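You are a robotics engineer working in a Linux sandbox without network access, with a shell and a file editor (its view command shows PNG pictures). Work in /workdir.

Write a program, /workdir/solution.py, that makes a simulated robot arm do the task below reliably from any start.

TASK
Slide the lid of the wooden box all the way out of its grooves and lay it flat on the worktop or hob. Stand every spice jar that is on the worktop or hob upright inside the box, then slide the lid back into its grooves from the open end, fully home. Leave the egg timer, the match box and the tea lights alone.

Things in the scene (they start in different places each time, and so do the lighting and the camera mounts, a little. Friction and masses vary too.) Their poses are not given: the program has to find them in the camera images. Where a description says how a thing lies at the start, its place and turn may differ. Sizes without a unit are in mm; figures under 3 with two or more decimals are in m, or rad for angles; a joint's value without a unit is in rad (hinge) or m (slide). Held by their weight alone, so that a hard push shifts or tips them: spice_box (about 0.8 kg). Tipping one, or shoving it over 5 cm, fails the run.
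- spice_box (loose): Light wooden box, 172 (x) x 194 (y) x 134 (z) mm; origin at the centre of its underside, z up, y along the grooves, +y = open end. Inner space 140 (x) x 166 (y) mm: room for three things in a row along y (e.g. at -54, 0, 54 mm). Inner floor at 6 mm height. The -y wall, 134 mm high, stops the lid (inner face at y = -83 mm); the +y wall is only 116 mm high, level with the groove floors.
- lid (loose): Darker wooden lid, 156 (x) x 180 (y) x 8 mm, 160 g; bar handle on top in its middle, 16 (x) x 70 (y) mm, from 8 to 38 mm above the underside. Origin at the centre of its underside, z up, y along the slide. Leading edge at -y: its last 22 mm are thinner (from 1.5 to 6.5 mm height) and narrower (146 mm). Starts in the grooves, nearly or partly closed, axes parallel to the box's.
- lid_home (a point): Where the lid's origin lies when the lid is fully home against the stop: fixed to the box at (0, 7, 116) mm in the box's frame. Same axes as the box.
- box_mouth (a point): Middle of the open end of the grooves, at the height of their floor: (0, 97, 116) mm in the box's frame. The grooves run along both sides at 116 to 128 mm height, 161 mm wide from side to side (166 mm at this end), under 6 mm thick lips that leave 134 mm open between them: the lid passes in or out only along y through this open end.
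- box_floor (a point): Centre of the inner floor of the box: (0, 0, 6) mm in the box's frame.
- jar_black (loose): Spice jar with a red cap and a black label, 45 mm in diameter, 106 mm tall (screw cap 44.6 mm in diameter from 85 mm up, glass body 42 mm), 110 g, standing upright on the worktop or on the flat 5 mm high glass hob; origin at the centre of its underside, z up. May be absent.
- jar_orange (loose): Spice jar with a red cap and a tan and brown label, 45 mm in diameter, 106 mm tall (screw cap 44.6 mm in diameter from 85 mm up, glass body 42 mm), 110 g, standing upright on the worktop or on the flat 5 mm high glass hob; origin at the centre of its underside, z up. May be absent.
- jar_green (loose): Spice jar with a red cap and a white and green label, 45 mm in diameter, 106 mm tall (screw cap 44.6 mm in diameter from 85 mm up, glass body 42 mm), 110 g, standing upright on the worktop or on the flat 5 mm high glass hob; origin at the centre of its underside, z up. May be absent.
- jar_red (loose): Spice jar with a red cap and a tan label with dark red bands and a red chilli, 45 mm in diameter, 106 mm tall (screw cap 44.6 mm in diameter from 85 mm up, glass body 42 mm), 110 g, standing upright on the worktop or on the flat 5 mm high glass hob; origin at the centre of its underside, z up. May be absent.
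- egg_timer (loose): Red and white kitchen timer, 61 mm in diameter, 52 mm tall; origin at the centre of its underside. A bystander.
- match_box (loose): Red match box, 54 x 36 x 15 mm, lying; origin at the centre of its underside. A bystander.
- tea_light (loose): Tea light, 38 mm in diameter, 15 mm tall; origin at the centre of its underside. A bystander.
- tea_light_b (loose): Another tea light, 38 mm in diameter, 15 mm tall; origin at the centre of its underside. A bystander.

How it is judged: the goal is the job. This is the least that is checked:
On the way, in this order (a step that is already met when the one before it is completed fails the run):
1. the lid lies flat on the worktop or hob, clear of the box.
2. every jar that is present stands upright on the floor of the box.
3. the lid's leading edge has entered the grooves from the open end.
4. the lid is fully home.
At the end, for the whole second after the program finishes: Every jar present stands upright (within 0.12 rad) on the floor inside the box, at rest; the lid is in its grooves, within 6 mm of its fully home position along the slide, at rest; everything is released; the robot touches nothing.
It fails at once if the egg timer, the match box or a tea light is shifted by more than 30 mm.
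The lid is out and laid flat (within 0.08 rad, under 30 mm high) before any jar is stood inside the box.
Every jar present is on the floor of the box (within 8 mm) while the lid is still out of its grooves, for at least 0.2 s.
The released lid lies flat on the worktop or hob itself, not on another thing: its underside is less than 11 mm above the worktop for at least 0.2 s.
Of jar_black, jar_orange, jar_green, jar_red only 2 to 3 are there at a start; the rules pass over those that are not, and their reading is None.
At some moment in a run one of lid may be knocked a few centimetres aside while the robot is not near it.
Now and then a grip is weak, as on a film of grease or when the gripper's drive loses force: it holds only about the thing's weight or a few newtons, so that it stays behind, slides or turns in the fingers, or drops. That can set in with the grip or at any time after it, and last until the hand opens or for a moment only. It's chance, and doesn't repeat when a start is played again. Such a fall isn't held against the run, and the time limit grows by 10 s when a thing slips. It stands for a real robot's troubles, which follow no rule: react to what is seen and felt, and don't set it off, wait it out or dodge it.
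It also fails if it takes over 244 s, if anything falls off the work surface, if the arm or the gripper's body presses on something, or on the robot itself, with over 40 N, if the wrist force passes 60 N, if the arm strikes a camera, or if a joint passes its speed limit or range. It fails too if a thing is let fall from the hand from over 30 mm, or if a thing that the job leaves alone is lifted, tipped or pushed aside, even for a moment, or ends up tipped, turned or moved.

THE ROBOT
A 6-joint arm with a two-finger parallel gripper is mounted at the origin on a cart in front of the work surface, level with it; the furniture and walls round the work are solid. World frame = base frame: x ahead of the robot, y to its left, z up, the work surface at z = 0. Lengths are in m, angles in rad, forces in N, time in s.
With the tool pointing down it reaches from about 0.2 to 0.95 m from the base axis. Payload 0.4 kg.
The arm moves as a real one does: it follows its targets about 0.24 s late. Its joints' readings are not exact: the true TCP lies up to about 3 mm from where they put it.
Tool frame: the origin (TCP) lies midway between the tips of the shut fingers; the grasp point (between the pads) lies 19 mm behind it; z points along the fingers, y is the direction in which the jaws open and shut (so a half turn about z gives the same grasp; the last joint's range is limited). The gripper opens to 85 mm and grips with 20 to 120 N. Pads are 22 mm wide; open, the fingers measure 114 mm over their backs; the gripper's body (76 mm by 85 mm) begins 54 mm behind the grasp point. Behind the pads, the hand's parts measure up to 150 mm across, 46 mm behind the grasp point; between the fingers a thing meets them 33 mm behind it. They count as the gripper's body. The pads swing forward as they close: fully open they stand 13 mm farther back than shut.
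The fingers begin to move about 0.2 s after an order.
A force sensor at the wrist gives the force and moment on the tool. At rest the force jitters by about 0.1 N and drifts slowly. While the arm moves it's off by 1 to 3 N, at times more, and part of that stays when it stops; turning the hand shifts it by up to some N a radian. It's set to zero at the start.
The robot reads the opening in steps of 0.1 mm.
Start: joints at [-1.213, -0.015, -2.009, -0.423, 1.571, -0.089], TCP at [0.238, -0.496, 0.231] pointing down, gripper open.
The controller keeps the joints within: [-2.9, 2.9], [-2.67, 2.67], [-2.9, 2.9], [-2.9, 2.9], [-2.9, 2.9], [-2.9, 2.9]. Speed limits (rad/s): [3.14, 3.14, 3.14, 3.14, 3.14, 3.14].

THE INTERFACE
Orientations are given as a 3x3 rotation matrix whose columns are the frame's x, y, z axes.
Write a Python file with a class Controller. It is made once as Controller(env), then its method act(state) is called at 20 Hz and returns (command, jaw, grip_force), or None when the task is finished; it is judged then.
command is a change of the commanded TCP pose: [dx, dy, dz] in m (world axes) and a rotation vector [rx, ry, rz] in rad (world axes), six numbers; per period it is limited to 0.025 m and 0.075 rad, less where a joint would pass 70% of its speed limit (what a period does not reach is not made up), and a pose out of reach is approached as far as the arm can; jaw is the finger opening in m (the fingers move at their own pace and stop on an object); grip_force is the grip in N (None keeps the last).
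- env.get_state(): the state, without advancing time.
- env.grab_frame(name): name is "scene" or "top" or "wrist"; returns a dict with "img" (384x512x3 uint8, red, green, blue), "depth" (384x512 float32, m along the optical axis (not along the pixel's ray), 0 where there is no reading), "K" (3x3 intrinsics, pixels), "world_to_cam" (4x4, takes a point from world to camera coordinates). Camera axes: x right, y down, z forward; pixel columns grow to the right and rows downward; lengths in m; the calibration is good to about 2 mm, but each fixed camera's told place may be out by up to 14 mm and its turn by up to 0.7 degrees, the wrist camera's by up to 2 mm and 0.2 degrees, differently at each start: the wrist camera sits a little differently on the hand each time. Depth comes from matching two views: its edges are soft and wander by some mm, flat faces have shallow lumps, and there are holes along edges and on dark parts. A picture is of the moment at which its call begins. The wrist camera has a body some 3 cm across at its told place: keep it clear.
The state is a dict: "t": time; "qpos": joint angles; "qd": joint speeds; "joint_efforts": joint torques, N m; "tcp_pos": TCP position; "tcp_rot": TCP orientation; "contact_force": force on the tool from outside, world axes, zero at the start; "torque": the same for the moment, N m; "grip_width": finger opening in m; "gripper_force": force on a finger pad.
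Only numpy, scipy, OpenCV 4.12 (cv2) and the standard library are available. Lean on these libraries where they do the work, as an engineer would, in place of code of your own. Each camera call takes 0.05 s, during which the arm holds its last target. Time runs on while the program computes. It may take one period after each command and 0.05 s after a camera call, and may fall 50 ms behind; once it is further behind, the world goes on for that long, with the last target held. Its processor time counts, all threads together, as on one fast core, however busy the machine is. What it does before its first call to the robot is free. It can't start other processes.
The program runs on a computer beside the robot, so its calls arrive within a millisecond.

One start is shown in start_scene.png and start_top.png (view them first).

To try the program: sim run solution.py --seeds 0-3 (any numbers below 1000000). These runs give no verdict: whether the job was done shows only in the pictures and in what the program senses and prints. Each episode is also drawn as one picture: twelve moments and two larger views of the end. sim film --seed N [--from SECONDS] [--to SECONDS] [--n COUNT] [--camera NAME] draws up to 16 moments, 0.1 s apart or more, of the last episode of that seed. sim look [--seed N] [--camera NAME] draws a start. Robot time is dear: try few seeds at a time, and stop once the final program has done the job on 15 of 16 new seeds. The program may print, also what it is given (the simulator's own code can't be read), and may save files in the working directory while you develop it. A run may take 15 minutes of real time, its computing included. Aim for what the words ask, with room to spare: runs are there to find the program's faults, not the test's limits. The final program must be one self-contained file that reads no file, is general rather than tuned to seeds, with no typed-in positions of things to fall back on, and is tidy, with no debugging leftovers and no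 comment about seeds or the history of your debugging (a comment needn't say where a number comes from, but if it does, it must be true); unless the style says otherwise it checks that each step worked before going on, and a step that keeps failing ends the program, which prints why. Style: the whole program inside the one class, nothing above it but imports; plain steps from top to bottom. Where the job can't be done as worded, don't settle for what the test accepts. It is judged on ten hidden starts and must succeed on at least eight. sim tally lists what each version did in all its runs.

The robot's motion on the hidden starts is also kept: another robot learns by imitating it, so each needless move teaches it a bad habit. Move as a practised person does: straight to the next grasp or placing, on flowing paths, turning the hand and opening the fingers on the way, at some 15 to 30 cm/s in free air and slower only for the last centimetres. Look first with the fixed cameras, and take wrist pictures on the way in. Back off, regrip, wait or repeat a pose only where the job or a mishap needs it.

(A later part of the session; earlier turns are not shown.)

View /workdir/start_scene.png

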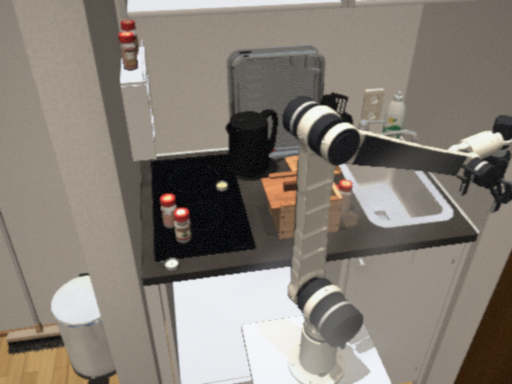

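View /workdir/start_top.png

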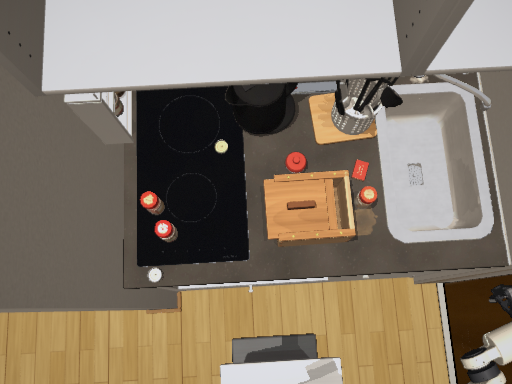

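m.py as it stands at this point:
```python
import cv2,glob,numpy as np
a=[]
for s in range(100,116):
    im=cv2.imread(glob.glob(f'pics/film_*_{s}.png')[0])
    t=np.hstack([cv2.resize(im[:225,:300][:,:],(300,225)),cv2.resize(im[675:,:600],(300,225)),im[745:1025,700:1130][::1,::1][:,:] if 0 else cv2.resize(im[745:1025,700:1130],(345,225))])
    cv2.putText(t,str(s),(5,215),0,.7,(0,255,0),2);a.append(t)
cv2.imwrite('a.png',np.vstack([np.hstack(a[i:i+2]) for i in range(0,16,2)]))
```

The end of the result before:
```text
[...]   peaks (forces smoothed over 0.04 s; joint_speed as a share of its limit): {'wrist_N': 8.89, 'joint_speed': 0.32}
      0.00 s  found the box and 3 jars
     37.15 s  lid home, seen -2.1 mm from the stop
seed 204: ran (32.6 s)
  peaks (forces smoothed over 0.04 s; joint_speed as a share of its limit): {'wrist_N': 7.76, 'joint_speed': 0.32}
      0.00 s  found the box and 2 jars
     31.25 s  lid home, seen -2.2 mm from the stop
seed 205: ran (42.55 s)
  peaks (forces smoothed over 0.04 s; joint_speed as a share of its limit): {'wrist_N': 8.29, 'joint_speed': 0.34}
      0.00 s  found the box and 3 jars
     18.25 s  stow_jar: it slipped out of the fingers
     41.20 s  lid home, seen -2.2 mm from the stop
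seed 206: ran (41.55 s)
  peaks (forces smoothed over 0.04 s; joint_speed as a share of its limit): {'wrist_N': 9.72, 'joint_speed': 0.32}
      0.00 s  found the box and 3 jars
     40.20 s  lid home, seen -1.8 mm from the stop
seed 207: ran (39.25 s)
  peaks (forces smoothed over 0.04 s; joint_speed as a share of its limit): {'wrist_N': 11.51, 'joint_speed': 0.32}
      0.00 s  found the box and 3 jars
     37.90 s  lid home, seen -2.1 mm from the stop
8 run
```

```bash
cd /workdir; sim run solution.py --seeds 208-215 | grep -v "stowed\|printed\|drawn\|laid down\|done"
cat > m.py <<'E'
import cv2,glob,numpy as np
a=[]
for s in range(200,216):
    im=cv2.imread(glob.glob(f'pics/film_*_{s}.png')[0])
    t=np.hstack([im[:225,:300],cv2.resize(im[675:,:600],(300,225)),cv2.resize(im[745:1025,700:1130],(345,225))])
    cv2.putText(t,str(s),(5,215),0,.7,(0,255,0),2);a.append(t)
cv2.imwrite('a.png',np.vstack([np.hstack(a[i:i+2]) for i in range(0,16,2)]))
E
python3 m.py; sim tally | tail -30
```

View /workdir/a.png

```text
seed 208: ran (38.66 s, 0.06 s of it while the program computed)
  peaks (forces smoothed over 0.04 s; joint_speed as a share of its limit): {'wrist_N': 8.1, 'joint_speed': 0.3}
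      0.00 s  found the box and 3 jars
     37.31 s  lid home, seen -2.3 mm from the stop
seed 209: ran (37.65 s)
  peaks (forces smoothed over 0.04 s; joint_speed as a share of its limit): {'wrist_N': 7.68, 'joint_speed': 0.4}
      0.00 s  found the box and 3 jars
     36.30 s  lid home, seen -1.9 mm from the stop
seed 210: ran (40.9 s)
  peaks (forces smoothed over 0.04 s; joint_speed as a share of its limit): {'wrist_N': 8.31, 'joint_speed': 0.3}
      0.00 s  found the box and 3 jars
     39.55 s  lid home, seen -2.1 mm from the stop
seed 211: ran (32.0 s, 0.05 s of it while the program computed)
  peaks (forces smoothed over 0.04 s; joint_speed as a share of its limit): {'wrist_N': 10.14, 'joint_speed': 0.31}
      0.00 s  found the box and 2 jars
     30.65 s  lid home, seen -2.0 mm from the stop
seed 212: ran (40.2 s)
  peaks (forces smoothed over 0.04 s; joint_speed as a share of its limit): {'wrist_N': 10.61, 'joint_speed': 0.28}
      0.00 s  found the box and 3 jars
     38.85 s  lid home, seen -1.9 mm from the stop
seed 213: ran (40.95 s)
  peaks (forces smoothed over 0.04 s; joint_speed as a share of its limit): {'wrist_N': 9.85, 'joint_speed': 0.32}
      0.00 s  found the box and 3 jars
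     39.60 s  lid home, seen -2.1 mm from the stop
seed 214: ran (32.0 s)
  peaks (forces smoothed over 0.04 s; joint_speed as a share of its limit): {'wrist_N': 6.91, 'joint_speed': 0.29}
      0.00 s  found the box and 2 jars
     30.65 s  lid home, seen -2.3 mm from the stop
seed 215: ran (41.6 s)
  peaks (forces smoothed over 0.04 s; joint_speed as a share of its limit): {'wrist_N': 12.17, 'joint_speed': 0.3}
      0.00 s  found the box and 3 jars
     40.25 s  lid home, seen -1.8 mm from the stop
8 run
versions 1-4: 17 runs
version 5, dev.py: 8 runs, on seeds 4-11; peak wrist force 12 N, highest fall 0 mm, largest shift of a thing to be left alone 0 mm
version 6, dev.py: 3 runs, on seeds 20-22; peak wrist force 0 N, highest fall 0 mm, largest shift of a thing to be left alone 0 mm
version 7, dev.py: 3 runs, on seeds 20-22; peak wrist force 13 N, highest fall 945 mm, largest shift of a thing to be left alone 0 mm
version 8, dev.py: 1 runs, on seeds 21; peak wrist force 11 N, highest fall 109 mm, largest shift of a thing to be left alone 0 mm
version 9, dev.py: 2 runs, on seeds 23-24; peak wrist force 11 N, highest fall 112 mm, largest shift of a thing to be left alone 0 mm
version 10, dev.py: 2 runs, on seeds 25-26; peak wrist force 10 N, highest fall 49 mm, largest shift of a thing to be left alone 0 mm
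version 11, dev.py: 2 runs, on seeds 27-28; peak wrist force 9 N, highest fall 72 mm, largest shift of a thing to be left alone 0 mm
version 12, solution.py: 16 runs, on seeds 100-115; peak wrist force 13 N, highest fall 0 mm, largest shift of a thing to be left alone 0 mm
version 13, dev.py: 1 runs, on seeds 113; peak wrist force 13 N, highest fall 0 mm, largest shift of a thing to be left alone 0 mm
version 14, dev.py: 2 runs, on seeds 113-114; peak wrist force 13 N, highest fall 0 mm, largest shift of a thing to be left alone 0 mm
version 15, dev.py: 3 runs, on seeds 105,109-110; peak wrist force 9 N, highest fall 0 mm, largest shift of a thing to be left alone 0 mm
version 16, solution.py as it stands: 16 runs, on seeds 200-215; peak wrist force 12 N, highest fall 0 mm, largest shift of a thing to be left alone 3 mm
```

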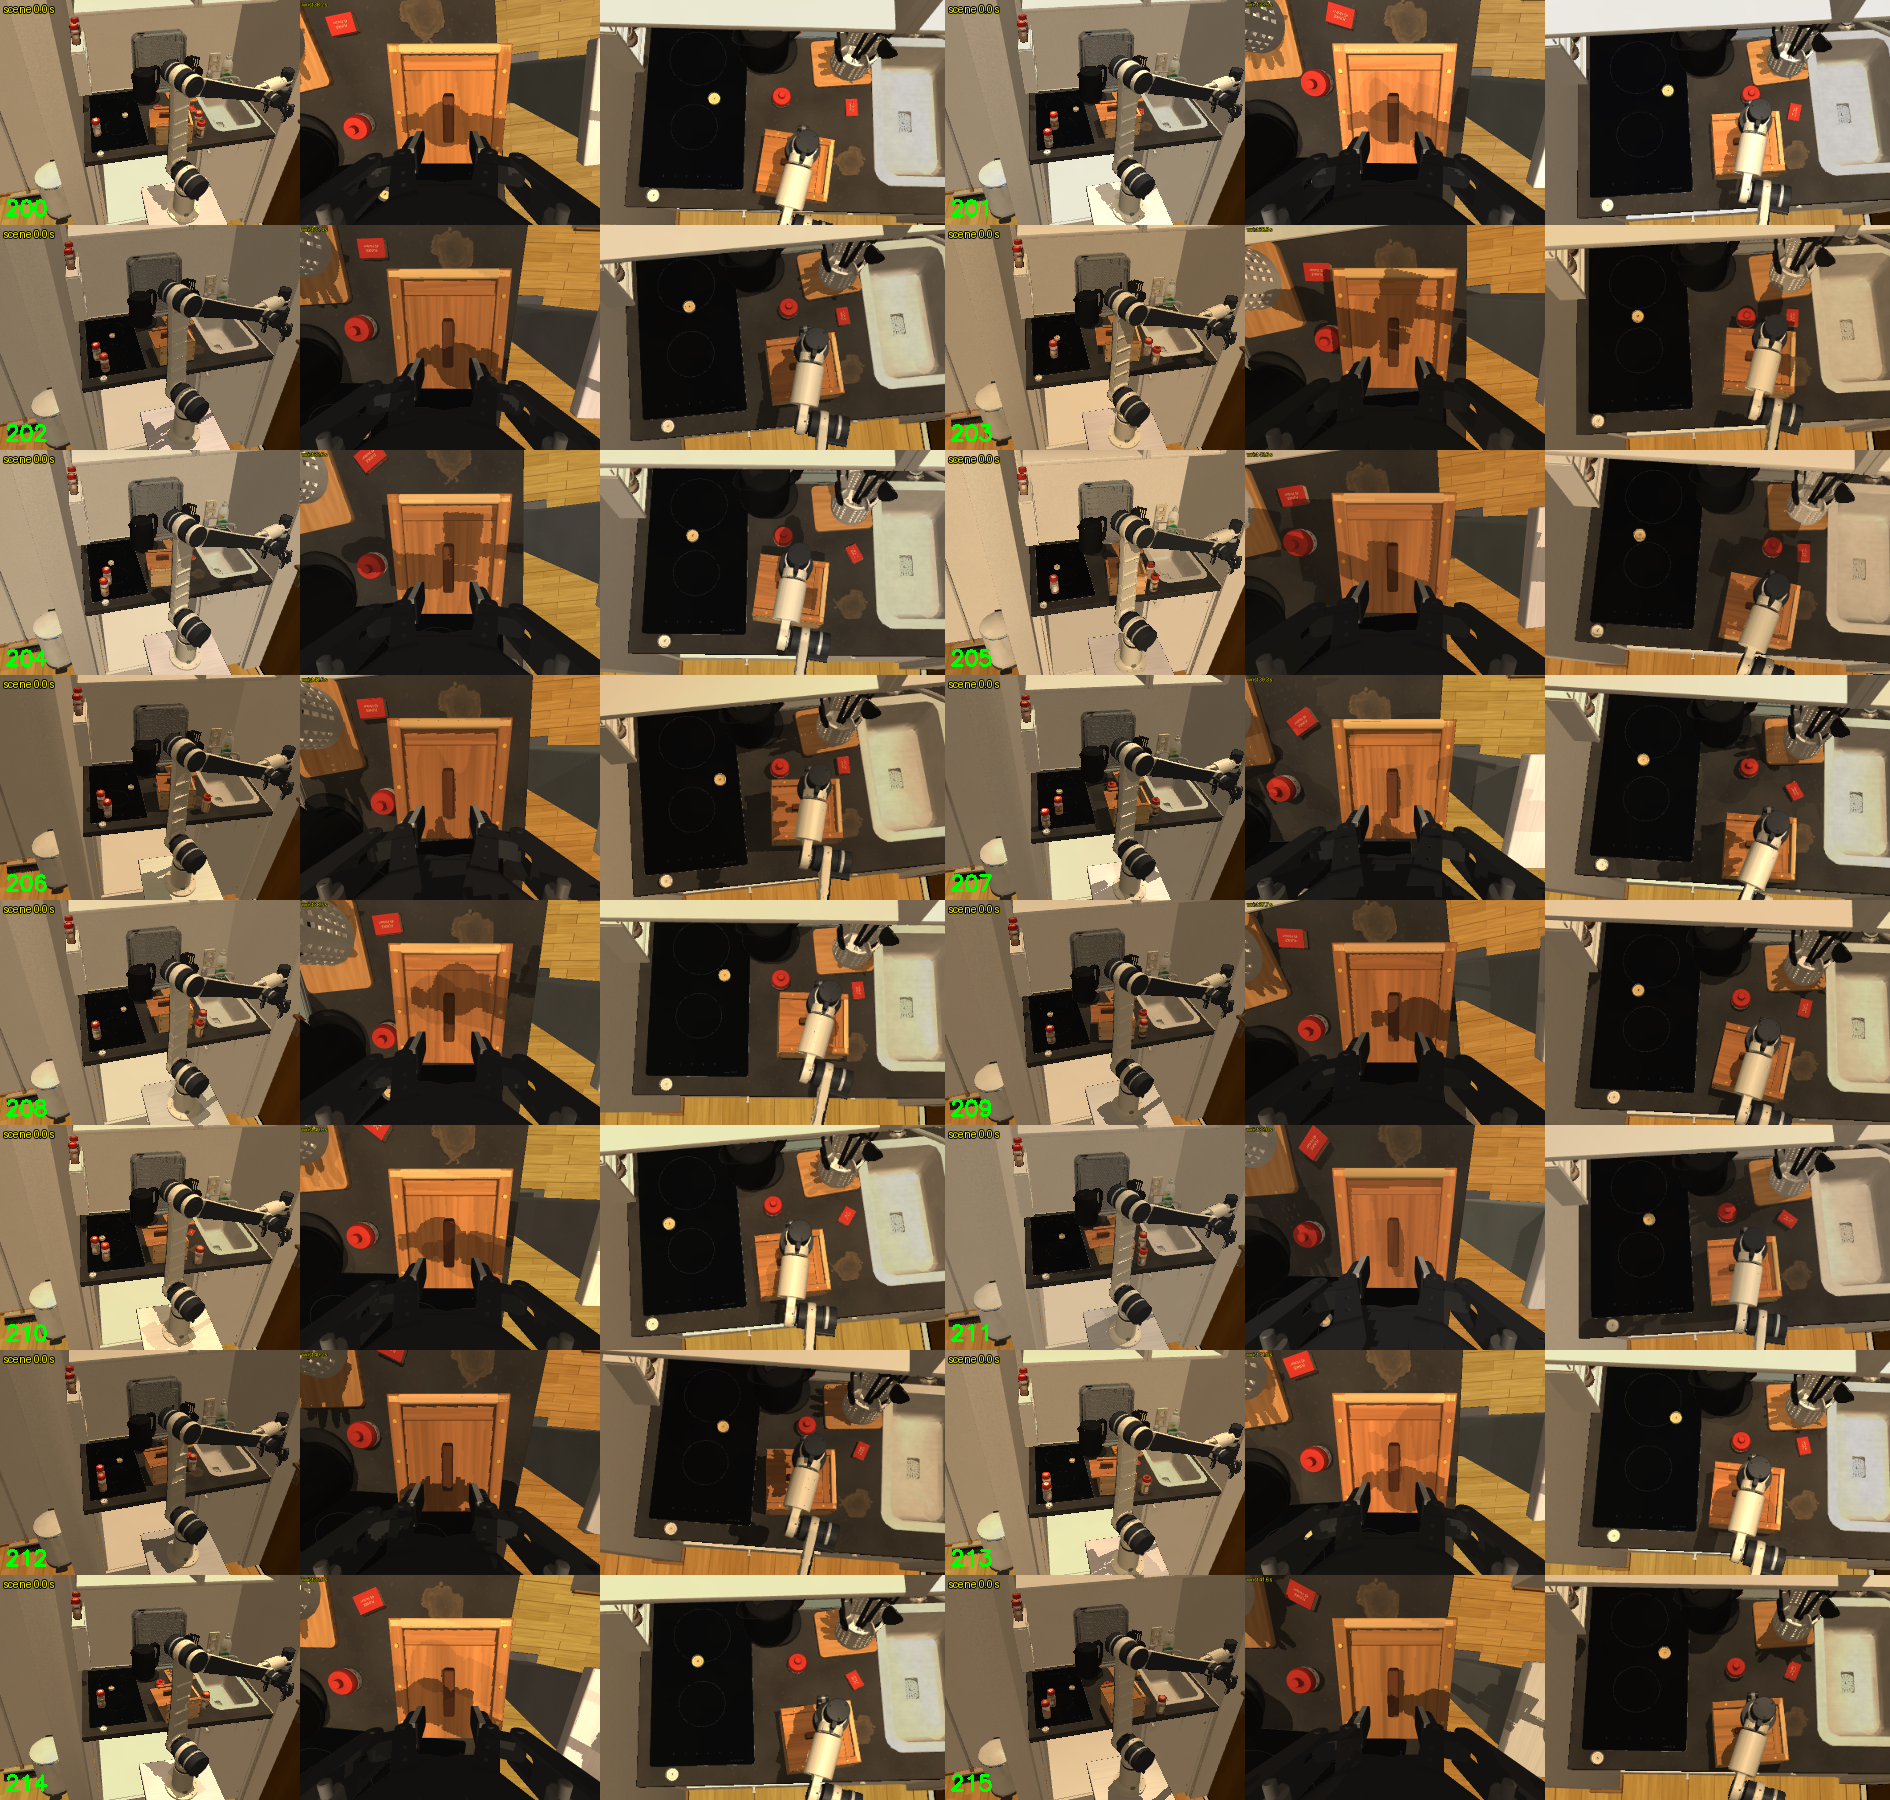

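```bash
cd /workdir; sim tally solution.py | tail -5; for s in $(seq 200 215); do sim film --seed $s --from 0 --to 60 --n 2 --camera top; done; python3 -c "
import cv2,glob;print(cv2.imread(glob.glob('pics/part_*_200.png')[0]).shape)"
```

```text
version 12, solution.py: 16 runs, on seeds 100-115; peak wrist force 13 N, highest fall 0 mm, largest shift of a thing to be left alone 0 mm
version 13, dev.py: 1 runs, on seeds 113; peak wrist force 13 N, highest fall 0 mm, largest shift of a thing to be left alone 0 mm
version 14, dev.py: 2 runs, on seeds 113-114; peak wrist force 13 N, highest fall 0 mm, largest shift of a thing to be left alone 0 mm
version 15, dev.py: 3 runs, on seeds 105,109-110; peak wrist force 9 N, highest fall 0 mm, largest shift of a thing to be left alone 0 mm
version 16, solution.py as it stands: 16 runs, on seeds 200-215; peak wrist force 12 N, highest fall 0 mm, largest shift of a thing to be left alone 3 mm
picture: /workdir/pics/part_1_200.png
picture: /workdir/pics/part_2_201.png
picture: /workdir/pics/part_3_202.png
picture: /workdir/pics/part_4_203.png
picture: /workdir/pics/part_5_204.png
picture: /workdir/pics/part_6_205.png
picture: /workdir/pics/part_7_206.png
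picture: /workdir/pics/part_8_207.png
picture: /workdir/pics/part_9_208.png
picture: /workdir/pics/part_10_209.png
picture: /workdir/pics/part_11_210.png
picture: /workdir/pics/part_12_211.png
picture: /workdir/pics/part_13_212.png
picture: /workdir/pics/part_14_213.png
picture: /workdir/pics/part_15_214.png
picture: /workdir/pics/part_16_215.png
(450, 1200, 3)
```

```bash
cd /workdir; cat > m.py <<'E'
import cv2,glob,numpy as np
a=[]
for s in range(200,216):
    im=cv2.imread(glob.glob(f'pics/part_*_{s}.png')[0]);A,B=im[:,:600],im[:,600:]
    d=np.clip(cv2.absdiff(A,B).astype(int)*3,0,255).astype(np.uint8)
    t=cv2.resize(d[100:350,130:480],None,fx=1.35,fy=1.35,interpolation=cv2.INTER_NEAREST);cv2.putText(t,str(s),(5,20),0,.7,(0,255,0),2);a.append(t)
cv2.imwrite('a.png',np.vstack([np.hstack(a[i:i+4]) for i in range(0,16,4)]))
E
python3 m.py
```

View /workdir/a.png

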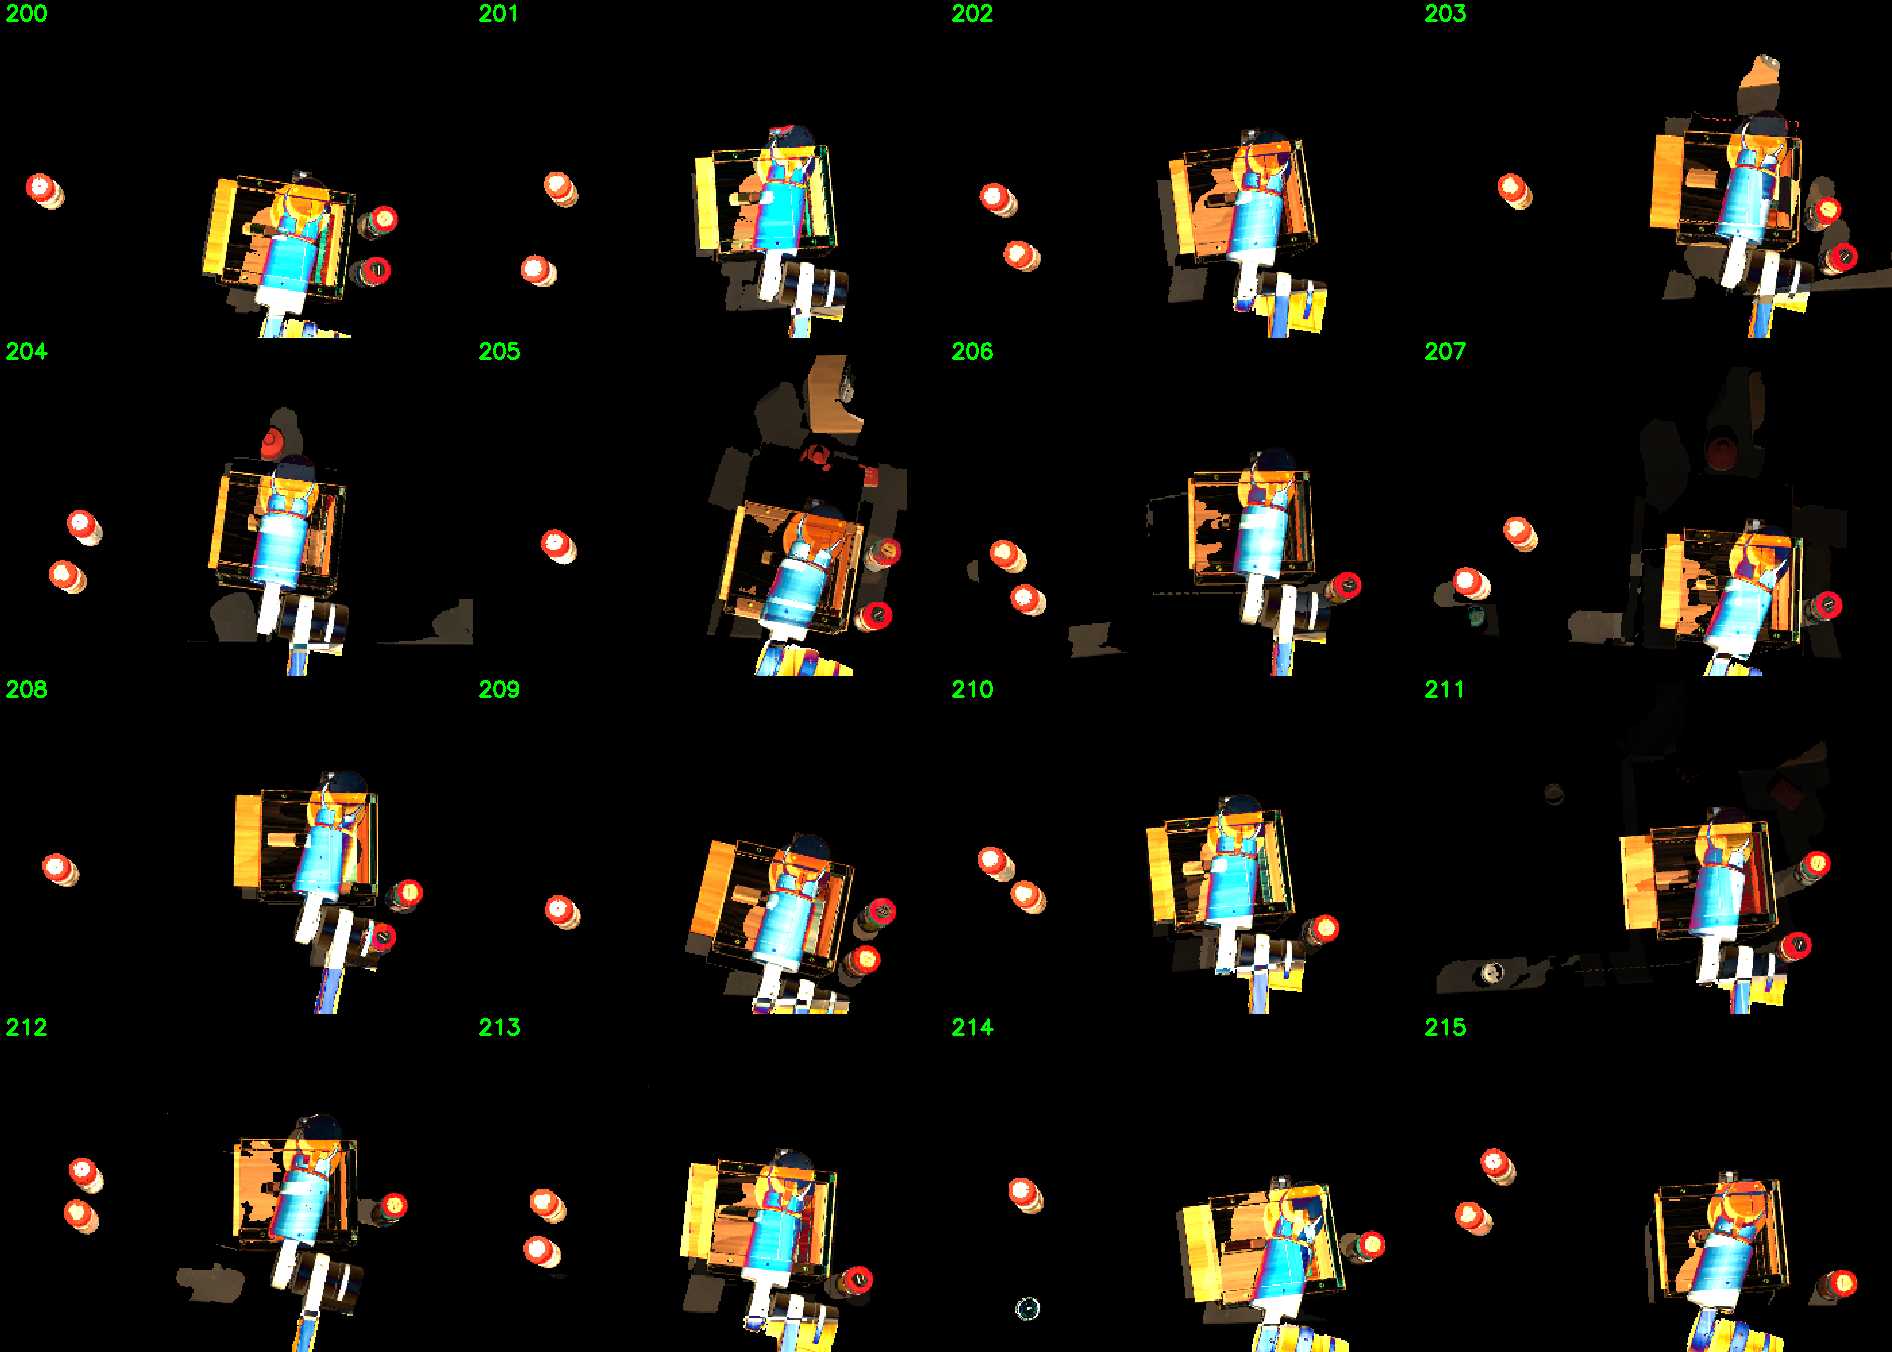

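```bash
cd /workdir; sim film --seed 214 --from 5 --to 27.5 --n 16 --camera top; cp $(ls -t pics/part_*_214.png | head -1) b.png
```

View /workdir/b.png

```text
picture: /workdir/pics/part_17_214.png
```

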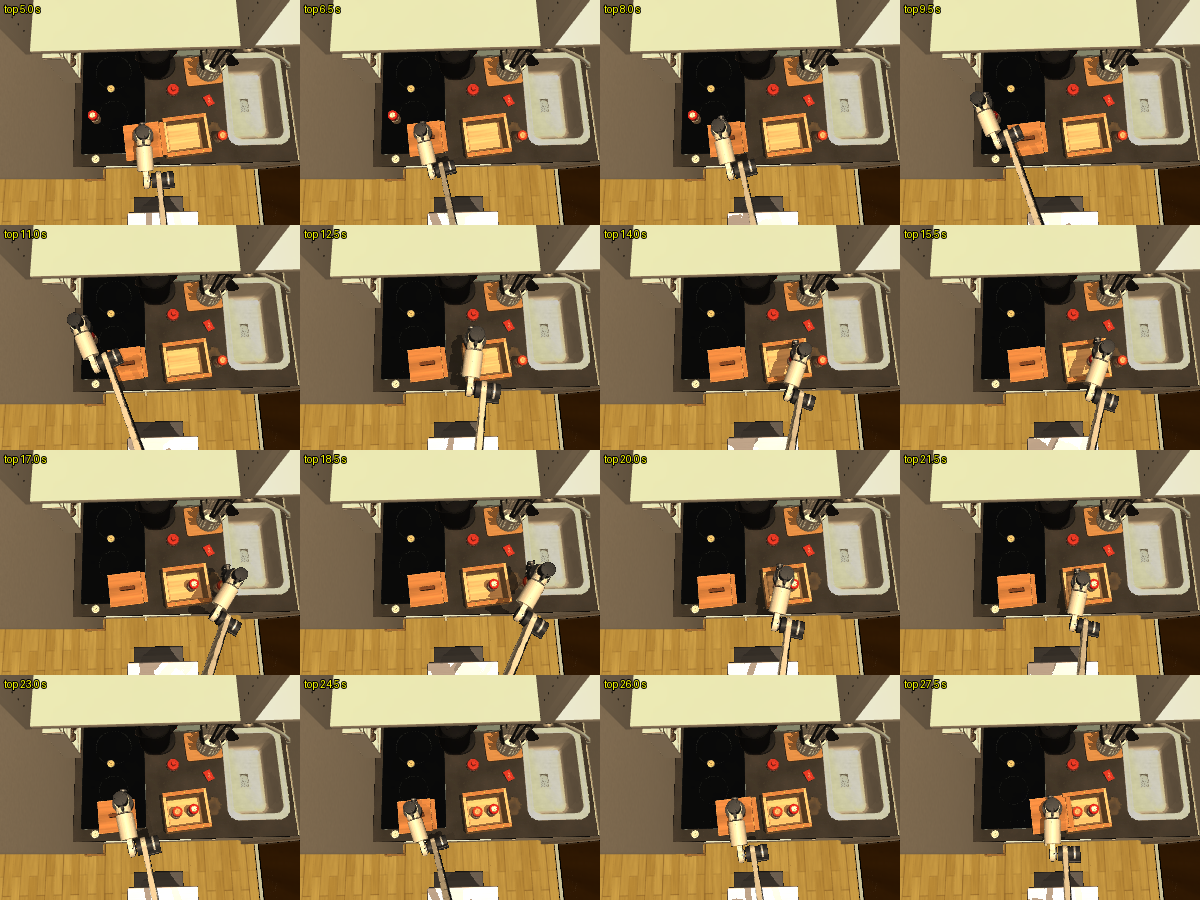

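```bash
cd /workdir; for r in "17 21" "21 29"; do set -- $r; sim film --seed 214 --from $1 --to $2 --n 2 --camera top; done; python3 - <<'E'
import cv2,glob,os,numpy as np
f=sorted(glob.glob('pics/part_*_214.png'),key=os.path.getmtime)[-2:]
for n,p in zip(('17->21 s','21->29 s'),f):
    im=cv2.imread(p);c=[]
    for A in (im[:,:600],im[:,600:]):
        w=A[305:332,178:204].astype(int);m=(w.min(2)>110)|((w[...,0]>100));ys,xs=np.nonzero(m);c.append((xs.mean(),ys.mean(),m.sum()))
    print(n,np.round(c,2).tolist())
E
```

```text
picture: /workdir/pics/part_18_214.png
picture: /workdir/pics/part_19_214.png
17->21 s [[12.82, 12.8, 186.0], [11.76, 12.76, 189.0]]
21->29 s [[11.76, 12.76, 189.0], [11.68, 12.78, 186.0]]
```

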